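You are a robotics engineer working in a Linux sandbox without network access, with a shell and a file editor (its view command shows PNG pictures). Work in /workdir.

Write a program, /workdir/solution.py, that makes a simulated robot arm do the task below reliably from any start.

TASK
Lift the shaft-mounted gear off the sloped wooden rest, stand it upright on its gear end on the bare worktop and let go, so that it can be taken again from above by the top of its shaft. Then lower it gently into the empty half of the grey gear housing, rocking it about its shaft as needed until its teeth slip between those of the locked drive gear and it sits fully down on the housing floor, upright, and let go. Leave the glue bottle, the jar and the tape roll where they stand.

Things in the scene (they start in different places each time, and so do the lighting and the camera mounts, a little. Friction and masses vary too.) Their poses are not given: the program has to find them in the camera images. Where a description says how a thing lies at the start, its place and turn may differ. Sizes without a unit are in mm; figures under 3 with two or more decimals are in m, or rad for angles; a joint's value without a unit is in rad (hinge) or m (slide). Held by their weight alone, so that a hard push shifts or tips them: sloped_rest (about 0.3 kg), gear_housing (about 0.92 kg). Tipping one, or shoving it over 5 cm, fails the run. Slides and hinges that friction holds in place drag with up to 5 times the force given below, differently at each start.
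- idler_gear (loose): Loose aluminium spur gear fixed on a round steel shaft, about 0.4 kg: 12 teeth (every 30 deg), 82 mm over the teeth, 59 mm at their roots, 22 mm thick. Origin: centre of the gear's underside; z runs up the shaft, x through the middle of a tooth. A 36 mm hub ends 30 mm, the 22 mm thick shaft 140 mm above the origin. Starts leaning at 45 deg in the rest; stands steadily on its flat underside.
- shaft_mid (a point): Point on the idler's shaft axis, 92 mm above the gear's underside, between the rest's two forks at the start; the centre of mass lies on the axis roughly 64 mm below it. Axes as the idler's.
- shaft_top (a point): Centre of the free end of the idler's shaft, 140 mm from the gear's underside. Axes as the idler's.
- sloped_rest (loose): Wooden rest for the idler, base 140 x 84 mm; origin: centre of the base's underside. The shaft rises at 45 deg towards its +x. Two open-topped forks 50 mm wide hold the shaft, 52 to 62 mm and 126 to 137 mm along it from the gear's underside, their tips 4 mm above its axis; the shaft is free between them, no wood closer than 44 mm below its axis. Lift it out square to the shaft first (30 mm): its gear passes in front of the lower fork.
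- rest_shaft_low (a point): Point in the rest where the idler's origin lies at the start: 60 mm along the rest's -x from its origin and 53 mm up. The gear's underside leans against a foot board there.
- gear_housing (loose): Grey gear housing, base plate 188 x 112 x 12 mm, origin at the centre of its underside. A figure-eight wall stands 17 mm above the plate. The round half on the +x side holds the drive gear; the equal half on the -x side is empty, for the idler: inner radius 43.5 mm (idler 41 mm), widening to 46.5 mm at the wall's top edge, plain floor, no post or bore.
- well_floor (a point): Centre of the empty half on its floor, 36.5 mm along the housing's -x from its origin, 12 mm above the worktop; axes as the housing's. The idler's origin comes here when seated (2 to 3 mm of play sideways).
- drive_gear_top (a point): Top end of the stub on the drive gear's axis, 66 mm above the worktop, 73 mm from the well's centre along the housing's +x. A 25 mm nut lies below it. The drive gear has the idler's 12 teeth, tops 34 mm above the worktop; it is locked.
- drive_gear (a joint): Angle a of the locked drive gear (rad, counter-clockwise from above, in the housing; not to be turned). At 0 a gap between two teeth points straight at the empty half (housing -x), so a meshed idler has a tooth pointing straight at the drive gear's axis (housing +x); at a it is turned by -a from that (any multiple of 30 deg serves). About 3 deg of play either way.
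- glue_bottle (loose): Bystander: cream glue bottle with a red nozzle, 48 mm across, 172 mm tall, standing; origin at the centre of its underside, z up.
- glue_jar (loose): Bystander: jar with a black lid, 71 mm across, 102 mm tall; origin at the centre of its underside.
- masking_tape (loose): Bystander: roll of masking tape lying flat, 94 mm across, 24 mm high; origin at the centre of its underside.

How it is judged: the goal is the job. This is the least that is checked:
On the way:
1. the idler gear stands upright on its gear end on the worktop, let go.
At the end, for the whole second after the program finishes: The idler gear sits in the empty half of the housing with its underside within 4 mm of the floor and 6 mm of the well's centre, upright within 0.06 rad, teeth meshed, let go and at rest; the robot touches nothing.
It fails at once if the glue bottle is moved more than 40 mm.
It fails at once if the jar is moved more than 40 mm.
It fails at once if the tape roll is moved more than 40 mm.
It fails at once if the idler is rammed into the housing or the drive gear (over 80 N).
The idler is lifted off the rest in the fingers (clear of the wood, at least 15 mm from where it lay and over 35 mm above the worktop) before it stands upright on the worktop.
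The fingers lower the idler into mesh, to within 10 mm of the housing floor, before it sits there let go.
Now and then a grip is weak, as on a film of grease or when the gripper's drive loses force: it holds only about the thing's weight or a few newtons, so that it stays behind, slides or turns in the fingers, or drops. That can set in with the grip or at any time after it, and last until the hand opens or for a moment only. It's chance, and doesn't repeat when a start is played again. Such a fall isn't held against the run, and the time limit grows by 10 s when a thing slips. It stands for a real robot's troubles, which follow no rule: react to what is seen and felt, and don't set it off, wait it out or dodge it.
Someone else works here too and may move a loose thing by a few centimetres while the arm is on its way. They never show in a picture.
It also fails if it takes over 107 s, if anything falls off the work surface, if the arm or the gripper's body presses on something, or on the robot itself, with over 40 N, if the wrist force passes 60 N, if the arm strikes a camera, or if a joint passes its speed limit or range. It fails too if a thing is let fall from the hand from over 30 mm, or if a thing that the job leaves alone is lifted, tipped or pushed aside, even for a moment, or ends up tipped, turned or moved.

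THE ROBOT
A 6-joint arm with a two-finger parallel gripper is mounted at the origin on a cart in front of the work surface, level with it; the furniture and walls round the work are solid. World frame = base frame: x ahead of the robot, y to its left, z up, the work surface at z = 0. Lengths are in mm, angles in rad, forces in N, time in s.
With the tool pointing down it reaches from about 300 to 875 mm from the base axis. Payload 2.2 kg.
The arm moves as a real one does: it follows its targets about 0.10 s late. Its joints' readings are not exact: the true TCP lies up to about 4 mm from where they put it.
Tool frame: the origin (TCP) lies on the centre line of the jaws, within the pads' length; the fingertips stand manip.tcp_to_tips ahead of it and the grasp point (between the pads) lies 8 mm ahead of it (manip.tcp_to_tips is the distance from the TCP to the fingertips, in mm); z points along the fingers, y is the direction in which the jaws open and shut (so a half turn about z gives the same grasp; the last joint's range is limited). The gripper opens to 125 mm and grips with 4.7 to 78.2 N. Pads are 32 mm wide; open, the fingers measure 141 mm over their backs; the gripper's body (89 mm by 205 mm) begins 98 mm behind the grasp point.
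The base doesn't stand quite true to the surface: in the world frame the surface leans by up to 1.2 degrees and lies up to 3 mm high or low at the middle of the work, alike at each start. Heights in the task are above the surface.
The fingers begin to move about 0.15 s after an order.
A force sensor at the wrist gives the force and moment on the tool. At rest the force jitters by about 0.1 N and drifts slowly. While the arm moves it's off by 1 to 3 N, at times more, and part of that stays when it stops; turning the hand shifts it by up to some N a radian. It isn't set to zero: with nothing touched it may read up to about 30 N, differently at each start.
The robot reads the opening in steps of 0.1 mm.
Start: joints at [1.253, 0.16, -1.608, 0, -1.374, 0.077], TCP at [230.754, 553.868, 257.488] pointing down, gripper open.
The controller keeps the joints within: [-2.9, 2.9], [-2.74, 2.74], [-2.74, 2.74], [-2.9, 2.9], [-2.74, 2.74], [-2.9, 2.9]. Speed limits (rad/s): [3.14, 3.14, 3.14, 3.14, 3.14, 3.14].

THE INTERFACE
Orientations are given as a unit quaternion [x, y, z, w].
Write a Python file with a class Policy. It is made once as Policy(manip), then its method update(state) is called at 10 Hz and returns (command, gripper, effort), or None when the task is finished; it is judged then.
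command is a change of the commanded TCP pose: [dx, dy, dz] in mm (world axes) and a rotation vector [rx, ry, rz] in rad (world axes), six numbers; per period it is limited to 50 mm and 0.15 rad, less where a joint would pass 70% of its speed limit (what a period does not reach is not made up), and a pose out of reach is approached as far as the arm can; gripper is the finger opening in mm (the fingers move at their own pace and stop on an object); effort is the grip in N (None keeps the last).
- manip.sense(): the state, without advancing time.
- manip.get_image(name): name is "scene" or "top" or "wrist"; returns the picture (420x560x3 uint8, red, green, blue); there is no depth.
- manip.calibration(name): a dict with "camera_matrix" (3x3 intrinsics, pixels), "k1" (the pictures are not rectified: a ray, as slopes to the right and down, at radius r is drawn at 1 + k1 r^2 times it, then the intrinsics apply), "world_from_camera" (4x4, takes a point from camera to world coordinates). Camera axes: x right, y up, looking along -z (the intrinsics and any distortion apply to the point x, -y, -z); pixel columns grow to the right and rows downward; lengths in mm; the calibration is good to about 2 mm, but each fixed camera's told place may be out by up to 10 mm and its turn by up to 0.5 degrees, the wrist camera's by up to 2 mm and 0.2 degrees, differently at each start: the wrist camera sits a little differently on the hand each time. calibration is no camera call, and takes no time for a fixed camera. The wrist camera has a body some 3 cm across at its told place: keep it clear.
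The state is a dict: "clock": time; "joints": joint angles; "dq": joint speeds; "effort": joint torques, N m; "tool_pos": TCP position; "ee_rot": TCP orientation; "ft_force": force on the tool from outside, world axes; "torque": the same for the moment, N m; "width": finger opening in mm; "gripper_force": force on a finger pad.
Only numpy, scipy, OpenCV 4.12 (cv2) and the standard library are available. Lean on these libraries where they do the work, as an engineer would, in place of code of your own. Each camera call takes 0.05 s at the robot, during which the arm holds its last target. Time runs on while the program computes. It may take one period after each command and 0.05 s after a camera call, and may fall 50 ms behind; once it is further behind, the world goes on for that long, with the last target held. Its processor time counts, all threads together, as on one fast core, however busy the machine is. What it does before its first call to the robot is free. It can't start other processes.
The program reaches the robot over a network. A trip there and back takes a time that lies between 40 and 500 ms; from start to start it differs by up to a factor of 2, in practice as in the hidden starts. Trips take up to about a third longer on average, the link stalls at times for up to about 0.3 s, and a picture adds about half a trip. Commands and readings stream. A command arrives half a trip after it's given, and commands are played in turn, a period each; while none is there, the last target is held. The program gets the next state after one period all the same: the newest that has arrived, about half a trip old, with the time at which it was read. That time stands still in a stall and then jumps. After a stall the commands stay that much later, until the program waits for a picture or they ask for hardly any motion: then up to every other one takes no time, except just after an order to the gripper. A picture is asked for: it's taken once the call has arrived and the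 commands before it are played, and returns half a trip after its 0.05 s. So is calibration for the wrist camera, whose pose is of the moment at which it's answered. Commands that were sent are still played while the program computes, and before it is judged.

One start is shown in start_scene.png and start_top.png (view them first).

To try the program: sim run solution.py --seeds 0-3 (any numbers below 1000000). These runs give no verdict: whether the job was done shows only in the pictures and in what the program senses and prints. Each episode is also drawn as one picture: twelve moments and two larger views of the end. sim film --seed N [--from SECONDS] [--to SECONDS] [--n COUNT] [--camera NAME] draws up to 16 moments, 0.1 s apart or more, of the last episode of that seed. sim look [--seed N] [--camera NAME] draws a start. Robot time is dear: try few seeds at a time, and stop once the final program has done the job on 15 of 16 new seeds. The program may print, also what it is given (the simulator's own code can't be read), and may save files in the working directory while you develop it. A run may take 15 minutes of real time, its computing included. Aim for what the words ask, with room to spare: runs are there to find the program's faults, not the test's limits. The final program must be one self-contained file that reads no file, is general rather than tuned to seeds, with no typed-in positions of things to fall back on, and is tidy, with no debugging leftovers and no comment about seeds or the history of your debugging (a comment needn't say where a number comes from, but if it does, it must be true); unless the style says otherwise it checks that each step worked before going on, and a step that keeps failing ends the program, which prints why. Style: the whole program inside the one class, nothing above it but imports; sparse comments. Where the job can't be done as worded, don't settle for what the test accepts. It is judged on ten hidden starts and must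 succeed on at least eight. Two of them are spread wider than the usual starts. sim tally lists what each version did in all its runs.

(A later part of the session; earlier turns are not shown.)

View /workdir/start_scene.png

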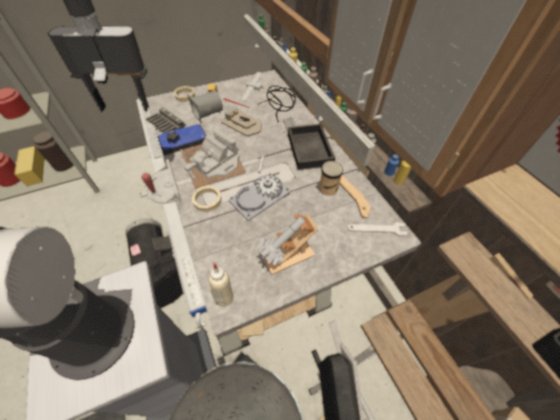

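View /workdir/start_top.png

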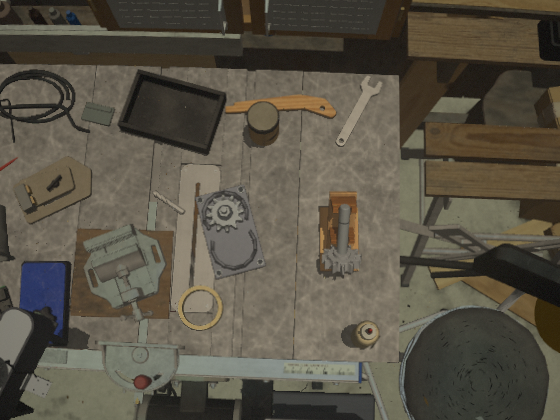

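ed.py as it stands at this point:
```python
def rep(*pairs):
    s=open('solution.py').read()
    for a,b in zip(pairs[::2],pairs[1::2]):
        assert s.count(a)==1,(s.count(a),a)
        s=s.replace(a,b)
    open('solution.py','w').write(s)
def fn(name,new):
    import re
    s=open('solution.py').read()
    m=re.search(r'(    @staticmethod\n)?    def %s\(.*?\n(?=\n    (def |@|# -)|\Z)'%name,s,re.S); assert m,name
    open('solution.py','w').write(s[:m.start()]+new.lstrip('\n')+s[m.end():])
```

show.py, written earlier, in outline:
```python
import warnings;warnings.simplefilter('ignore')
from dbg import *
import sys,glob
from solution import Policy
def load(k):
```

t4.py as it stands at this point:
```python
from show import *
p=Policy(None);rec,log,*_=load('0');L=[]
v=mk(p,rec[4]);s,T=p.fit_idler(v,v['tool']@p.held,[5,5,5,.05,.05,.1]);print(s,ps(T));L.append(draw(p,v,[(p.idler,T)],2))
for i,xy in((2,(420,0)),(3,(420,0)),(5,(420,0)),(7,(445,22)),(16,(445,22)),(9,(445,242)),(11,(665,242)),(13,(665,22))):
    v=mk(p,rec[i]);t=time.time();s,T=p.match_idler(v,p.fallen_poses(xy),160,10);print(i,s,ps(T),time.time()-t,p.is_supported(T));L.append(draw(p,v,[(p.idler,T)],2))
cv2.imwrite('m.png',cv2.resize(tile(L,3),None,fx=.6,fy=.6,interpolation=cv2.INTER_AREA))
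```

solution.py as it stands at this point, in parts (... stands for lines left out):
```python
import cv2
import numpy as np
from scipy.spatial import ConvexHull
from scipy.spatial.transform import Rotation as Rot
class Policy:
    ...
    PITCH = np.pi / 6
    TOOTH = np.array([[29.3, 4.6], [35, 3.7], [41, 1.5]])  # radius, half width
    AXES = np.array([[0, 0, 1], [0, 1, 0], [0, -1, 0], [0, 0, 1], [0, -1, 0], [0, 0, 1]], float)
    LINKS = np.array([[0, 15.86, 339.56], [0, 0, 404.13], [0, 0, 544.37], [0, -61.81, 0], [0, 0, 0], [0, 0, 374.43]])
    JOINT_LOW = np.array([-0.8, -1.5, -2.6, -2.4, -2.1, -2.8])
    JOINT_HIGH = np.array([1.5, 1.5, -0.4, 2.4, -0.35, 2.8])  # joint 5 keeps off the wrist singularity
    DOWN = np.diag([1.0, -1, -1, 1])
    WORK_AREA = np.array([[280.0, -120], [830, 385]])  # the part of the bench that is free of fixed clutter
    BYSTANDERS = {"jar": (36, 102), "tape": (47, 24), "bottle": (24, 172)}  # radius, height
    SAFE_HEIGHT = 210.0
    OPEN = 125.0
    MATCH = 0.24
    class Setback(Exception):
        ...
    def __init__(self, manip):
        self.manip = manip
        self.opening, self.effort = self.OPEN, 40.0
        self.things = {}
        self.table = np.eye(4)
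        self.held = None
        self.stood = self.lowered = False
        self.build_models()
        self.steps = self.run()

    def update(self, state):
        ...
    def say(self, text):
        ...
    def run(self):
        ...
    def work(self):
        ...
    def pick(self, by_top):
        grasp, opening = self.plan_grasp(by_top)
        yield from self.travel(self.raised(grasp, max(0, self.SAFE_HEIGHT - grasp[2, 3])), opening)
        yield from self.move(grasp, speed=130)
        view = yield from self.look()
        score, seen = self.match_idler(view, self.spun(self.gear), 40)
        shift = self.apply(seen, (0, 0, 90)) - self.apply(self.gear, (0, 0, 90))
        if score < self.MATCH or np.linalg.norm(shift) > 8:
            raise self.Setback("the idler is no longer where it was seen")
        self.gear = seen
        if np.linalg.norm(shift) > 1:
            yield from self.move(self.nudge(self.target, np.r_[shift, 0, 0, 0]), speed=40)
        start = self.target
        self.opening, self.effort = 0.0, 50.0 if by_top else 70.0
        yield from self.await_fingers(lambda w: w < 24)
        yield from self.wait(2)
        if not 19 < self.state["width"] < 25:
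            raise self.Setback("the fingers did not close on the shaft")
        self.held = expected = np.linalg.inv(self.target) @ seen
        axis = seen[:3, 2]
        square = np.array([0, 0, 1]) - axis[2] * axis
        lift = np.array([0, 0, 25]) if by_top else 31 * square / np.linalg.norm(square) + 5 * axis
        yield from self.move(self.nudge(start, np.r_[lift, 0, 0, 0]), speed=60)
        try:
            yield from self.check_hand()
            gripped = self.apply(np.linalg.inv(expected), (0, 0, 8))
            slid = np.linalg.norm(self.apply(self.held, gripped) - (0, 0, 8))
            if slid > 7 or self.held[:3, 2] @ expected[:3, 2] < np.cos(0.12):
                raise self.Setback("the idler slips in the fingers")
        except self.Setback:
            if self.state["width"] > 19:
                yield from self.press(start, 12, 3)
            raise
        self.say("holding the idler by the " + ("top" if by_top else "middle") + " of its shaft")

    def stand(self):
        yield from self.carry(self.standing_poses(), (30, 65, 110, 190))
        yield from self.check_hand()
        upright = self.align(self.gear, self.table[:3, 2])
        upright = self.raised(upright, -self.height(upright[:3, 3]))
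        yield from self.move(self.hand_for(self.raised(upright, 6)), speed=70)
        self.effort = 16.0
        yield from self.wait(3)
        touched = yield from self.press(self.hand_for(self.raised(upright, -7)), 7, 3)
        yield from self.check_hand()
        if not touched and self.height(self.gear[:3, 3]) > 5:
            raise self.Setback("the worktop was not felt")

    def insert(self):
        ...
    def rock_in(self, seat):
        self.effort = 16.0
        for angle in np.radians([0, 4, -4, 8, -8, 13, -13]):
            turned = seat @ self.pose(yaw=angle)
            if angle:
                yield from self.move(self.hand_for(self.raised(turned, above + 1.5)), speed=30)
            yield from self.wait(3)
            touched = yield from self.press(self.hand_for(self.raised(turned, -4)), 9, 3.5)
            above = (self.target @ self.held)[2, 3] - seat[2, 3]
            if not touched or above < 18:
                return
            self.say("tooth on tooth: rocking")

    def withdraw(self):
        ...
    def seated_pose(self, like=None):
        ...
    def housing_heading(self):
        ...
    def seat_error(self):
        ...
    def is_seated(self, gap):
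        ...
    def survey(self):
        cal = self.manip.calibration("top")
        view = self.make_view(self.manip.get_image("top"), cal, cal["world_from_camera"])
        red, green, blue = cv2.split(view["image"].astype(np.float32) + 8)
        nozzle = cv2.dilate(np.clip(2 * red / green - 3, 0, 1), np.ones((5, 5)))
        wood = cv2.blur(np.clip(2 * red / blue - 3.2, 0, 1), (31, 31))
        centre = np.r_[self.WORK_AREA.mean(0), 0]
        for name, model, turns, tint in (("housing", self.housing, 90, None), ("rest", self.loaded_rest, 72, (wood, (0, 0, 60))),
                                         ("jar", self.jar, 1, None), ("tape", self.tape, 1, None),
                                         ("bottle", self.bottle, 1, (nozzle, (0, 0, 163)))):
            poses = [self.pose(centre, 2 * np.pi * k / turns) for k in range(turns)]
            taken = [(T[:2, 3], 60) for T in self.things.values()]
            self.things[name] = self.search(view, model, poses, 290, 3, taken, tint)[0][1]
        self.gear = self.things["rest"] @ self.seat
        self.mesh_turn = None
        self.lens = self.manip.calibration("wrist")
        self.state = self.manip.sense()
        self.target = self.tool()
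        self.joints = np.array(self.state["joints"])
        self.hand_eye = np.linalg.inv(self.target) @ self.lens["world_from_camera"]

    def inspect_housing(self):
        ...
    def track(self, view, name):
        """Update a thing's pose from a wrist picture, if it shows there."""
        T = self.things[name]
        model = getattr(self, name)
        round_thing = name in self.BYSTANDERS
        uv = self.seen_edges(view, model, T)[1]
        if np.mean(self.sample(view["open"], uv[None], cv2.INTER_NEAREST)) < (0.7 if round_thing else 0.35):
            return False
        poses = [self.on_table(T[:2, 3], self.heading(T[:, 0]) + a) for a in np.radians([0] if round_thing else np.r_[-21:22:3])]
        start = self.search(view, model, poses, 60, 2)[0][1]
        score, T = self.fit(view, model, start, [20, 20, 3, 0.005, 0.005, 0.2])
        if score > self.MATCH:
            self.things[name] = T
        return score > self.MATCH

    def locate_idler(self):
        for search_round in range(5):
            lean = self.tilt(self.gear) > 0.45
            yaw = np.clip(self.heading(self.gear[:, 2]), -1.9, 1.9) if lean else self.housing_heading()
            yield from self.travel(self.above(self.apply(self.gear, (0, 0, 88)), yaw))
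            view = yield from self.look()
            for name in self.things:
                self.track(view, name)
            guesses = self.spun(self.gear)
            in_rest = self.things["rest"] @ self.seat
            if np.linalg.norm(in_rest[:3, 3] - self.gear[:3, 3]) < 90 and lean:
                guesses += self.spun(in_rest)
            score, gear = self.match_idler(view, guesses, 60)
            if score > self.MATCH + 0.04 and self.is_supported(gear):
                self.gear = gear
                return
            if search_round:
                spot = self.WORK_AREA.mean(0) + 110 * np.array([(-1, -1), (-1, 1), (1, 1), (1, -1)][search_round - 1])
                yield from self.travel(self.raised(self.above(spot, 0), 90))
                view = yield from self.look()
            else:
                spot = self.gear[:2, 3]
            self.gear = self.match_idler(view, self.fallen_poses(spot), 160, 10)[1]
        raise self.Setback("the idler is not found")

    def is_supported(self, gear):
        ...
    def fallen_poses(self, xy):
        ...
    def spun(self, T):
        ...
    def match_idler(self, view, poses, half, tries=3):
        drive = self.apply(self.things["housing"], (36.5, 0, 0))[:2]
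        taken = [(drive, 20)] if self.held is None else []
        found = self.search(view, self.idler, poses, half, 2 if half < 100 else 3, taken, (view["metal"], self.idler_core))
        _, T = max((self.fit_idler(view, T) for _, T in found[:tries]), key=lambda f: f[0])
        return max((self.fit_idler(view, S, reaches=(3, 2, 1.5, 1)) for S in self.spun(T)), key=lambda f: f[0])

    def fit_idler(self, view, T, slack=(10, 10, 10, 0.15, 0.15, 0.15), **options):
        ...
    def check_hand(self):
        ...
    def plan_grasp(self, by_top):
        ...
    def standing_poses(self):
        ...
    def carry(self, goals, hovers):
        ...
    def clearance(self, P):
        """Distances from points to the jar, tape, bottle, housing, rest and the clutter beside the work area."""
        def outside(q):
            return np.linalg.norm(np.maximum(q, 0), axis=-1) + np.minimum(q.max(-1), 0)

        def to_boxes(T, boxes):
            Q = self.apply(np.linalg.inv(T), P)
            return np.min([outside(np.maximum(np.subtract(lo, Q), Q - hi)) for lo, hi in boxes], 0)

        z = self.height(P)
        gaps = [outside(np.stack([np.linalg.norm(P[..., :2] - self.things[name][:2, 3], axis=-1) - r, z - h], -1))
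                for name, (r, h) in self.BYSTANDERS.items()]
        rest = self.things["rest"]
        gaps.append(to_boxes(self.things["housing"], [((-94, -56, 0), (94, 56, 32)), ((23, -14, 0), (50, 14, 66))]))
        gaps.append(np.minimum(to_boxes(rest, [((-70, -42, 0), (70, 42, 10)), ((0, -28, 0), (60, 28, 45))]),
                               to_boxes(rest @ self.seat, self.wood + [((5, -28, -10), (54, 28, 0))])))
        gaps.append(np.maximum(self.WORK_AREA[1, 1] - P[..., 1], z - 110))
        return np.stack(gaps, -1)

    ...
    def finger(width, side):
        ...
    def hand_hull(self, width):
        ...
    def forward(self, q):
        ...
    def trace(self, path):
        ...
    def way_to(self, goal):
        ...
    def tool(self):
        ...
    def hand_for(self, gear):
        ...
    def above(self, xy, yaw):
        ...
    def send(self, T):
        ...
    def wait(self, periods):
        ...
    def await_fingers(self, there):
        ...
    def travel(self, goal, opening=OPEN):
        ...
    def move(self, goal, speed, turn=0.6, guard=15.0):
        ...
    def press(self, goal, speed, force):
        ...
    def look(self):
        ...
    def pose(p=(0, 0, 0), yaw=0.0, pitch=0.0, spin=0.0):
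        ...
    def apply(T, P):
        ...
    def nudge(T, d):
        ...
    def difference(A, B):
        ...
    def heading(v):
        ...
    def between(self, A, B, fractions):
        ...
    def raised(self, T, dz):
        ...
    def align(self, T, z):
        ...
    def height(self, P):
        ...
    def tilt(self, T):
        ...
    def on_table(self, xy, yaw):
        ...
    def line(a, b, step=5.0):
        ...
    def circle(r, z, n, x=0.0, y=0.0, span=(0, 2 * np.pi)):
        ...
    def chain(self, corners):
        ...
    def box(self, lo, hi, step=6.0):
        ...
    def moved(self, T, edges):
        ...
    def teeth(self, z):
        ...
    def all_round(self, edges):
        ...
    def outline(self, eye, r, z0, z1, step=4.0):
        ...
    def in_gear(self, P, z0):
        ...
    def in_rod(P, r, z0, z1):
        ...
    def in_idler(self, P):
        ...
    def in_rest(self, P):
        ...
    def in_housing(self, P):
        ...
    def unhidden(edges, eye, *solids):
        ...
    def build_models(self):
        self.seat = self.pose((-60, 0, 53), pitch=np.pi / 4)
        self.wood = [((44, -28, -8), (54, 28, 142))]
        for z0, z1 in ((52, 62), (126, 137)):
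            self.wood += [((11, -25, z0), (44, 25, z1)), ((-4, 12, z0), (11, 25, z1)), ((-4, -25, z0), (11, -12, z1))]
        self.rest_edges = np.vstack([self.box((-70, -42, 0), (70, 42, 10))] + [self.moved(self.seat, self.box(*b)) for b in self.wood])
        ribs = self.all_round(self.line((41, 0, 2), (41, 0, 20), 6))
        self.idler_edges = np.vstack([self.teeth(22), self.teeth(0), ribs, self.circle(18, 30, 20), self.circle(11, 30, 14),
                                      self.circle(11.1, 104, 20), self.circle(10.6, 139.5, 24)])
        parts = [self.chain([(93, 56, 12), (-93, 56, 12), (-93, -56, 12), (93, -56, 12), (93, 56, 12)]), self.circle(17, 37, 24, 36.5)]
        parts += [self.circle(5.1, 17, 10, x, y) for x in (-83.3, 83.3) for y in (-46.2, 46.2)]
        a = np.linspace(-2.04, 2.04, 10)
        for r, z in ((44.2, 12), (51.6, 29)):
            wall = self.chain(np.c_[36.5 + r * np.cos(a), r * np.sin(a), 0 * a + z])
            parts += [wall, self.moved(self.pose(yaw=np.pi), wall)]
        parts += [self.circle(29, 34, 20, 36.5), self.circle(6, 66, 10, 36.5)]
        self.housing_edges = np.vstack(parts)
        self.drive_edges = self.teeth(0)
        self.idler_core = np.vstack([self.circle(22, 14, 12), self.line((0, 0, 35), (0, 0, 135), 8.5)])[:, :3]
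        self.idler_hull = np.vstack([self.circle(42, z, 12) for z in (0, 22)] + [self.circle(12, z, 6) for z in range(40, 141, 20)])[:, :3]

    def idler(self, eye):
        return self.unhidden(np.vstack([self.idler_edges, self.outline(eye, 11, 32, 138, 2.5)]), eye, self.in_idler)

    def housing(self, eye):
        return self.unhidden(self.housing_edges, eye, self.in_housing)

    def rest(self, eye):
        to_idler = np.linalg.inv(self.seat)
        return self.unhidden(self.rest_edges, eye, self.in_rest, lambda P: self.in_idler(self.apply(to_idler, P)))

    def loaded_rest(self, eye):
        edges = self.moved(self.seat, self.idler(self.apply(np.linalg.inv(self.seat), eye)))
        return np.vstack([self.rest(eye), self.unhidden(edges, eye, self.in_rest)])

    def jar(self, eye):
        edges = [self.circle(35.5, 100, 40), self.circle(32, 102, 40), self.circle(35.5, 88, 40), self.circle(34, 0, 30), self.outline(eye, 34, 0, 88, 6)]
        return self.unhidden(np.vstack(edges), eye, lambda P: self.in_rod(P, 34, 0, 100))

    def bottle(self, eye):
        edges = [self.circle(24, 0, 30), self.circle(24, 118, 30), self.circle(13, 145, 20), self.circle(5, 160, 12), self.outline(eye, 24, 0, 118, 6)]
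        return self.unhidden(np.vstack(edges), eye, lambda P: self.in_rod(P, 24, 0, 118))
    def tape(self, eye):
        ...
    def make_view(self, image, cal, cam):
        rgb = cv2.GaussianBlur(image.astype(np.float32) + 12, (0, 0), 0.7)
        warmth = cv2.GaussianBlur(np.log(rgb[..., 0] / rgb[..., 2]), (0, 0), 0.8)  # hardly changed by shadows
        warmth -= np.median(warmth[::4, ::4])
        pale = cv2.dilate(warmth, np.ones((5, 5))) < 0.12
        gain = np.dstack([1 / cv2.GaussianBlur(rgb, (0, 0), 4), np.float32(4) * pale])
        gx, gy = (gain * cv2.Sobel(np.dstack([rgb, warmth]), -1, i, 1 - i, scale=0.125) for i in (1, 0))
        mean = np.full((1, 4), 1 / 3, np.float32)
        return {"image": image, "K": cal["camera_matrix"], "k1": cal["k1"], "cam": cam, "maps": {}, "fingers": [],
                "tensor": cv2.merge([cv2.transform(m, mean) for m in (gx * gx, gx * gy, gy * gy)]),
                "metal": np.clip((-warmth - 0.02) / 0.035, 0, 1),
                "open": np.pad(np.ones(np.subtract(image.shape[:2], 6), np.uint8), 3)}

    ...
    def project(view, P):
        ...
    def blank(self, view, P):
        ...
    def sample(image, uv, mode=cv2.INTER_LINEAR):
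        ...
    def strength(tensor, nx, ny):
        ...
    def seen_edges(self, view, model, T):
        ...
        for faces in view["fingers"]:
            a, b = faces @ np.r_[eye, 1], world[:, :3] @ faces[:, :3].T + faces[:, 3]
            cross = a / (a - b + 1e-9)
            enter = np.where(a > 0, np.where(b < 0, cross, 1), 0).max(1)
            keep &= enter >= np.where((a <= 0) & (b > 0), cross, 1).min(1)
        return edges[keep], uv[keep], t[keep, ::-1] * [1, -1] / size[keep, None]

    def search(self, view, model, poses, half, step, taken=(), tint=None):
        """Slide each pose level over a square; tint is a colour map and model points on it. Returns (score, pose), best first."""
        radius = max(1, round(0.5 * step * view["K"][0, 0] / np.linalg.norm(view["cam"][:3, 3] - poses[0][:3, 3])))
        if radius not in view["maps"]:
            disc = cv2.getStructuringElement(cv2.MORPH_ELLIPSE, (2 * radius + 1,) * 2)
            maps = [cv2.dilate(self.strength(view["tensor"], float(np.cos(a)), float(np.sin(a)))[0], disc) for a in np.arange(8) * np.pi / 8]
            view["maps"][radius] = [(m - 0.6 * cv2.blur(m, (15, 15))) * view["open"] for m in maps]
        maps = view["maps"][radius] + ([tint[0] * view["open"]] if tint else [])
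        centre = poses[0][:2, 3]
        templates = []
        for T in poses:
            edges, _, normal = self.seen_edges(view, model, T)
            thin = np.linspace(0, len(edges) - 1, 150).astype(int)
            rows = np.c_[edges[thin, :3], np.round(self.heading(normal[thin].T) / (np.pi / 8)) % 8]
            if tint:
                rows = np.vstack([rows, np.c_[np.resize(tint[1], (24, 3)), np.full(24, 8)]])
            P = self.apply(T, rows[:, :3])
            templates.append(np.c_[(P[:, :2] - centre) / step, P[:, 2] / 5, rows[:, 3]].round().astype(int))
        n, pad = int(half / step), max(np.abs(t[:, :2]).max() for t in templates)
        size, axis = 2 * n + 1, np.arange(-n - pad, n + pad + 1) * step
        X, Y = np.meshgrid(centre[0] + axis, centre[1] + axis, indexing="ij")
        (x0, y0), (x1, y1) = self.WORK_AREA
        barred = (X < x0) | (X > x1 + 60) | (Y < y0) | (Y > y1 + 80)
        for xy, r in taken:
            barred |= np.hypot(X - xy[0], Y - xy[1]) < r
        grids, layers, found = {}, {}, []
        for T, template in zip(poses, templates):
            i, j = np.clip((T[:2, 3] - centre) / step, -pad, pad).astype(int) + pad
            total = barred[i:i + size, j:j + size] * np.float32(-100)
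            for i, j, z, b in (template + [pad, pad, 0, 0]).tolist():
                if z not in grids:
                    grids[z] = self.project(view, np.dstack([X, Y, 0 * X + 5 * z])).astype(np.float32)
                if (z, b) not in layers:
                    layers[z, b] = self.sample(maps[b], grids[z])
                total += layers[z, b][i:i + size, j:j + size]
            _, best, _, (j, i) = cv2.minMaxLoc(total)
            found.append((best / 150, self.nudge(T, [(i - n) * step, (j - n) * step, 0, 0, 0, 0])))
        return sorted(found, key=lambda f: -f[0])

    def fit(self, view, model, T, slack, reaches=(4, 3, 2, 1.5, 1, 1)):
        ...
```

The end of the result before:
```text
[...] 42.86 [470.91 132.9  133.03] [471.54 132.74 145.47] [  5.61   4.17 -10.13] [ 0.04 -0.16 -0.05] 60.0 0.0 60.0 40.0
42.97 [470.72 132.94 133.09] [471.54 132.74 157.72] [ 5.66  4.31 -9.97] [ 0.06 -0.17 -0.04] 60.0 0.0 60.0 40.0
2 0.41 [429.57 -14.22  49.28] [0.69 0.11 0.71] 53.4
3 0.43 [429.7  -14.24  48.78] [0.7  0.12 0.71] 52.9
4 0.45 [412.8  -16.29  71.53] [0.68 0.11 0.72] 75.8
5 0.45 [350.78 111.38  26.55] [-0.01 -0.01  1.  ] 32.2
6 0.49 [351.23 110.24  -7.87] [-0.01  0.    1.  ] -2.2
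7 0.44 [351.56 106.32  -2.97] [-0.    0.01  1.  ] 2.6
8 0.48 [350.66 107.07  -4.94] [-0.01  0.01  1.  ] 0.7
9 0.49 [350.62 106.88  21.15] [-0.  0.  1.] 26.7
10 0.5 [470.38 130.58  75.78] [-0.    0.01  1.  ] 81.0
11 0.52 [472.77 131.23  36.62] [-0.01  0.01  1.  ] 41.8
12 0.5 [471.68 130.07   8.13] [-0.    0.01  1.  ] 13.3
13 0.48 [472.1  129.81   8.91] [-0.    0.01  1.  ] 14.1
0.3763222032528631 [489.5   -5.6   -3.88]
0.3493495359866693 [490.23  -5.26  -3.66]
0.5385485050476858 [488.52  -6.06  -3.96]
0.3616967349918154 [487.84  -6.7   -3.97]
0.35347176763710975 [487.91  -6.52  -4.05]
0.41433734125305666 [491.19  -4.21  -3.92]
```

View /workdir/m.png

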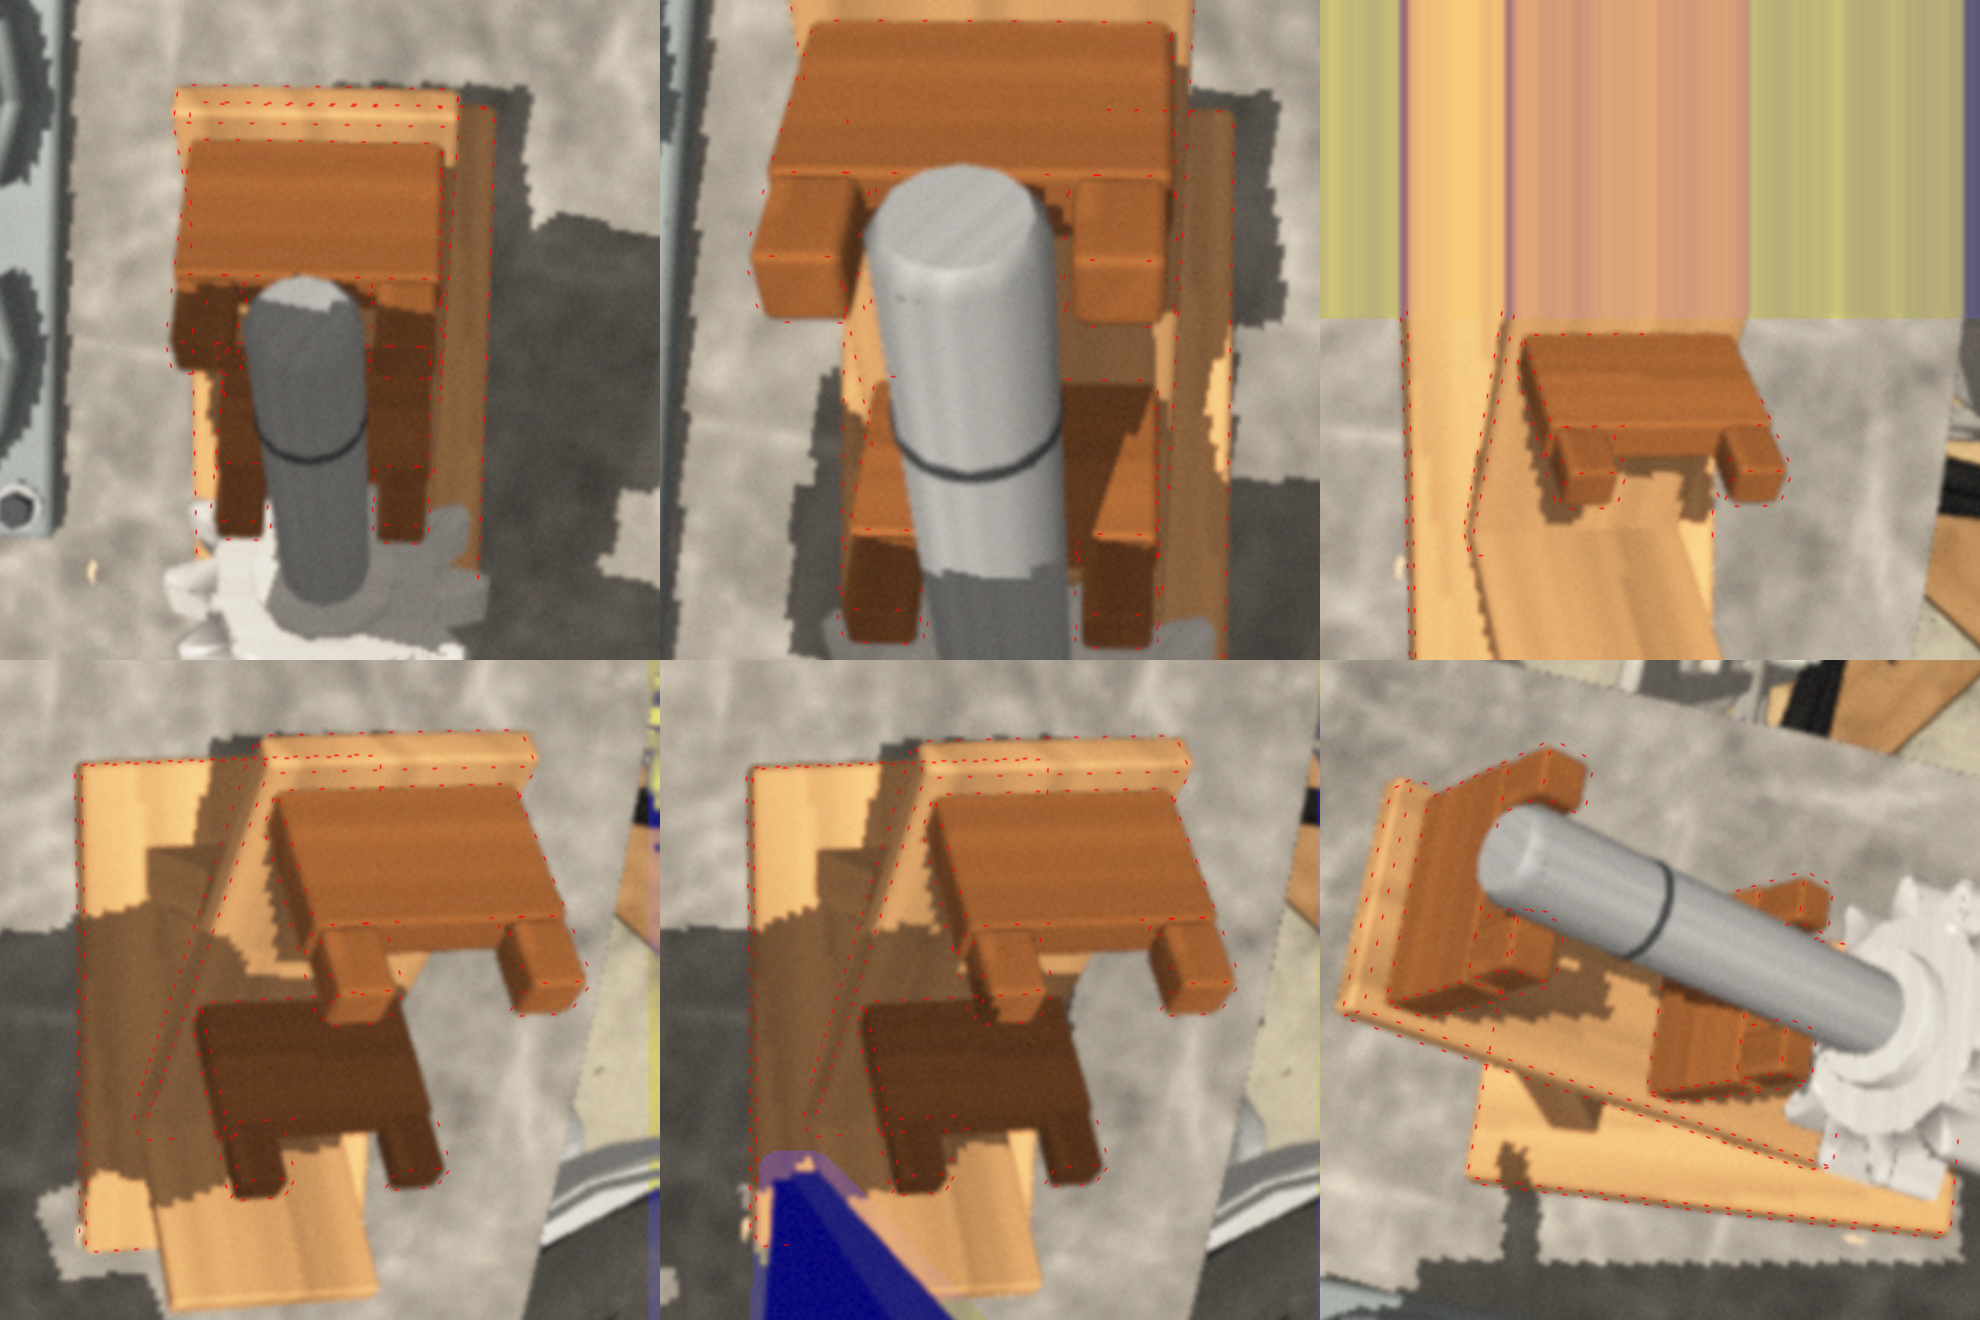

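```bash
cd /workdir; python3 - <<'E'
from ed import *
fn('rest','''
    def rest(self, eye):
        return self.unhidden(self.rest_edges, eye, self.in_rest)
''')
fn('loaded_rest','''
    def loaded_rest(self, eye):
        to_idler = np.linalg.inv(self.seat)
        edges = np.vstack([self.rest_edges, self.moved(self.seat, self.idler(self.apply(to_idler, eye)))])
        return self.unhidden(edges, eye, self.in_rest, lambda P: self.in_idler(self.apply(to_idler, P)))
''')
rep('self.wood = [((44, -28, -8), (54, 28, 142))]','self.wood = [((44, -27.5, -8), (54, 27.5, 142)), ((-4, -27.5, -8), (44, 27.5, 0))]',
'self.wood + [((5, -28, -10), (54, 28, 0))])))','self.wood)))',
'((11, -25, z0), (44, 25, z1)), ((-4, 12, z0), (11, 25, z1)), ((-4, -25, z0), (11, -12, z1))','((11, -25, z0), (44, 25, z1)), ((-4, 13, z0), (11, 25, z1)), ((-4, -25, z0), (11, -13, z1))',
'self.stood = self.lowered = False','self.gripped = self.stood = self.lowered = False',
'        model = getattr(self, name)\n','        model = self.loaded_rest if name == "rest" and not self.gripped else getattr(self, name)\n',
'''        start = self.search(view, model, poses, 60, 2)[0][1]
        score, T = self.fit(view, model, start, [20, 20, 3, 0.005, 0.005, 0.2])
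        if score > self.MATCH:
            self.things[name] = T
        return score > self.MATCH
''','''        starts = [self.search(view, model, poses, 60, 2)[0][1], poses[len(poses) // 2]]
        score, T = max((self.fit(view, model, S, [20, 20, 3, 0.005, 0.005, 0.2]) for S in starts), key=lambda f: f[0])
        found = score > self.MATCH + (0.12 if round_thing else 0.04)
        if found:
            self.things[name] = T
        return found
''',
'        self.held = expected =','        self.gripped = True\n        self.held = expected =',
'self.press(start, 12, 3)','self.press([(start, 12)], 3)',
'self.press(self.hand_for(self.raised(upright, -7)), 7, 3)','self.press([(self.hand_for(self.raised(upright, -9)), 5)], 2.5)',
'self.raised(upright, 6)','self.raised(upright, 5)',
'''            touched = yield from self.press(self.hand_for(self.raised(turned, -4)), 9, 3.5)
''','''            legs = [(self.hand_for(self.raised(turned, z)), speed) for z, speed in ((18, 7), (6, 13), (-4, 4))]
            touched = yield from self.press(legs, 3.5)
''',
'''            self.gear = self.match_idler(view, self.fallen_poses(spot), 160, 10)[1]
''','''            self.gear = self.find_fallen(view, spot)[1]
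''')
fn('press','''
    def press(self, legs, force):
        """Creep along (goal, speed) legs until something pushes back, then ease off; return whether it did."""
        start, poses = self.target, [self.target]
        for goal, speed in legs:
            periods = int(np.linalg.norm(goal[:3, 3] - poses[-1][:3, 3]) / speed * 10) + 1
            poses += list(self.between(poses[-1], goal, np.linspace(0, 1, periods + 1)[1:]))
        way = goal[:3, 3] - start[:3, 3]
        way /= np.linalg.norm(way) + 1e-6
        zero = np.array(self.state["ft_force"])
        for T in poses + [goal] * 4:
            yield from self.send(T)
            if (zero - self.state["ft_force"]) @ way > force:
                overshoot = (T[:3, 3] - self.state["tool_pos"]) @ way
                yield from self.send(self.nudge(T, np.r_[-(overshoot + 0.3) * way, 0, 0, 0]))
                return True
        return False
''')
fn('fallen_poses','''
    def find_fallen(self, view, xy):
        """Search for the idler in any attitude around xy."""
        base = self.on_table(xy, 0)
        poses = [self.raised(base, z) for z in (0, 15, 30, 45)]
        for tilt, turns, lifts in ((0.26, 8, (0, 20, 40)), (0.52, 14, (0, 25)), (0.8, 20, (0, 25)), (1.08, 26, (0, 20)), (1.33, 30, (0, 20)), (1.6, 26, (0,))):
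            for k in range(turns):
                T = self.pose(yaw=2 * np.pi * k / turns, pitch=tilt, spin=self.PITCH / 2)
                T[:3, 3] = np.r_[-30 * T[:2, 2], 40 * np.sin(tilt)]
                poses += [self.raised(base @ T, z) for z in lifts]
        housing = self.things["housing"]
        on_housing, on_drive = np.zeros((2, *view["open"].shape), np.uint8)
        for mask, P in ((on_housing, self.housing_edges[:, :3]), (on_drive, self.circle(40, 34, 16, 36.5)[:, :3])):
            cv2.fillConvexPoly(mask, cv2.convexHull(self.project(view, self.apply(housing, P)).astype(np.int32)), 1)
        metal = view["metal"].copy()
        if np.count_nonzero(on_housing) > 500:
            paint = np.percentile(view["warmth"][on_housing > 0], 25)
            unpainted = np.maximum(np.clip((view["warmth"] - paint - 0.015) / 0.02, 0, 1), view["image"].min(2) > 225)
            metal *= np.where(on_housing, unpainted * (1 - 0.6 * on_drive), 1)
        tint = 2 * metal, self.idler_core
        starts = []
        for _, T in self.search(view, self.idler, poses, 165, 5, [(self.apply(housing, (36.5, 0, 0)), 20)], tint):
            ends = self.apply(T, [(0, 0, 0), (0, 0, 140)])
            if len(starts) < 8 and all(np.abs(ends - other).max() > 22 for other, _ in starts):
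                starts.append((ends, T))
        polished = sorted((self.polish(view, T, tint[0]) for _, T in starts), key=lambda f: -f[0])
        return max((self.fit_spun(view, self.polish(view, T, tint[0])[1]) for _, T in polished[:4]), key=lambda f: f[0])

    def polish(self, view, T, metal):
        """Improve a rough idler pose by the cross-entropy method."""
        rng = np.random.default_rng(0)
        spread = np.array([4, 4, 10, 0.12, 0.12, 0.2])
        for radius in (4, 4, 2, 2, 2, 1, 1):
            edges, _, normal = self.seen_edges(view, self.idler, T)
            thin = np.linspace(0, len(edges) - 1, 120).astype(int)
            P = np.vstack([edges[thin, :3], self.idler_core])
            d = rng.normal(size=(250, 6)) * spread
            tilts = Rot.from_rotvec(d[:, 3:] * [1, 1, 0]).as_matrix()
            turns = tilts @ Rot.from_rotvec(d[:, 3:] * [0, 0, 1]).as_matrix()
            toothed = np.hypot(P[:, :1], P[:, 1:2]) > 25
            Q = np.where(toothed, P @ turns.transpose(0, 2, 1), P @ tilts.transpose(0, 2, 1))
            uv = self.project(view, self.apply(T, Q) + d[:, None, :3] @ view["cam"][:3, :3].T)
            u, v = np.clip(uv + 0.5, 0, np.subtract(metal.shape[::-1], 1)).astype(int).transpose(2, 0, 1)
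            score = self.edge_maps(view, radius)[self.direction_bins(normal[thin]), v[:, :120], u[:, :120]].mean(1)
            score += 0.08 * metal[v[:, 120:], u[:, 120:]].mean(1)
            elite = d[np.argsort(score)[-12:]]
            step, spread = elite.mean(0), (spread + elite.std(0)) / 2
            T = self.nudge(T, np.r_[view["cam"][:3, :3] @ step[:3], T[:3, :3] @ step[3:]])
        return score.max(), T
''')
rep('''2 if half < 100 else 3, taken''','2, taken',
'''        return max((self.fit_idler(view, S, reaches''','''        return self.fit_spun(view, T)

    def fit_spun(self, view, T):
        return max((self.fit_idler(view, S, reaches''',
'''"metal": np.clip''','''"warmth": warmth, "metal": np.clip''',
'''        if radius not in view["maps"]:
            disc = cv2.getStructuringElement(cv2.MORPH_ELLIPSE, (2 * radius + 1,) * 2)
            maps = [cv2.dilate(self.strength(view["tensor"], float(np.cos(a)), float(np.sin(a)))[0], disc) for a in np.arange(8) * np.pi / 8]
            view["maps"][radius] = [(m - 0.6 * cv2.blur(m, (15, 15))) * view["open"] for m in maps]
        maps = view["maps"][radius] + ''','''        maps = list(self.edge_maps(view, radius)) + ''',
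'np.round(self.heading(normal[thin].T) / (np.pi / 8)) % 8]','self.direction_bins(normal[thin])]',
'''    def search(self''','''    def direction_bins(self, normals):
        return np.round(self.heading(normals.T) / (np.pi / 8)).astype(int) % 8

    def edge_maps(self, view, radius):
        if radius not in view["maps"]:
            disc = cv2.getStructuringElement(cv2.MORPH_ELLIPSE, (2 * radius + 1,) * 2)
            maps = [cv2.dilate(self.strength(view["tensor"], float(np.cos(a)), float(np.sin(a)))[0], disc) for a in np.arange(8) * np.pi / 8]
            view["maps"][radius] = np.array([(m - 0.6 * cv2.blur(m, (15, 15))) * view["open"] for m in maps])
        return view["maps"][radius]

    def search(self''')
E
cat > t4.py <<'E'
from show import *
p=Policy(None);L=[]
for k,i,xy in eval(sys.argv[1]):
    rec=load(str(k))[0]
    v=mk(p,rec[i]);t=time.time();s,T=p.find_fallen(v,xy or p.state['tool_pos'][:2]);print(k,i,round(s,2),T[:3,3],T[:3,2],round(time.time()-t,2),p.is_supported(T));L.append(draw(p,v,[(p.idler,T)],2))
cv2.imwrite('m.png',cv2.resize(tile(L,3),None,fx=.6,fy=.6,interpolation=cv2.INTER_AREA))
E
python3 t4.py "[(0,2,0),(0,3,0),(0,5,0),(0,7,0),(0,16,0),(0,8,0),(0,11,0),(1,7,0),(1,13,0)]"
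```

View /workdir/m.png

```text
0 2 0.42 [427.8  -14.62  46.61] [0.7  0.11 0.71] 0.85 True
0 3 0.42 [429.47 -14.44  49.44] [0.69 0.12 0.71] 0.8 True
0 5 0.44 [443.68 -13.46  51.17] [0.32 0.06 0.95] 0.82 True
0 7 0.42 [443.59 -13.28  50.14] [0.3  0.06 0.95] 0.75 True
0 16 0.41 [443.76 -13.14  51.01] [0.3  0.06 0.95] 0.74 True
0 8 0.26 [454.12  13.17  43.34] [-0.07 -0.52  0.85] 0.74 True
0 11 0.27 [696.29 309.39  50.07] [ 0.96 -0.21 -0.16] 0.73 False
1 7 0.44 [351.59 106.31  -2.79] [-0.    0.01  1.  ] 0.73 True
1 13 0.48 [472.07 129.81   8.75] [-0.    0.01  1.  ] 0.74 True
```

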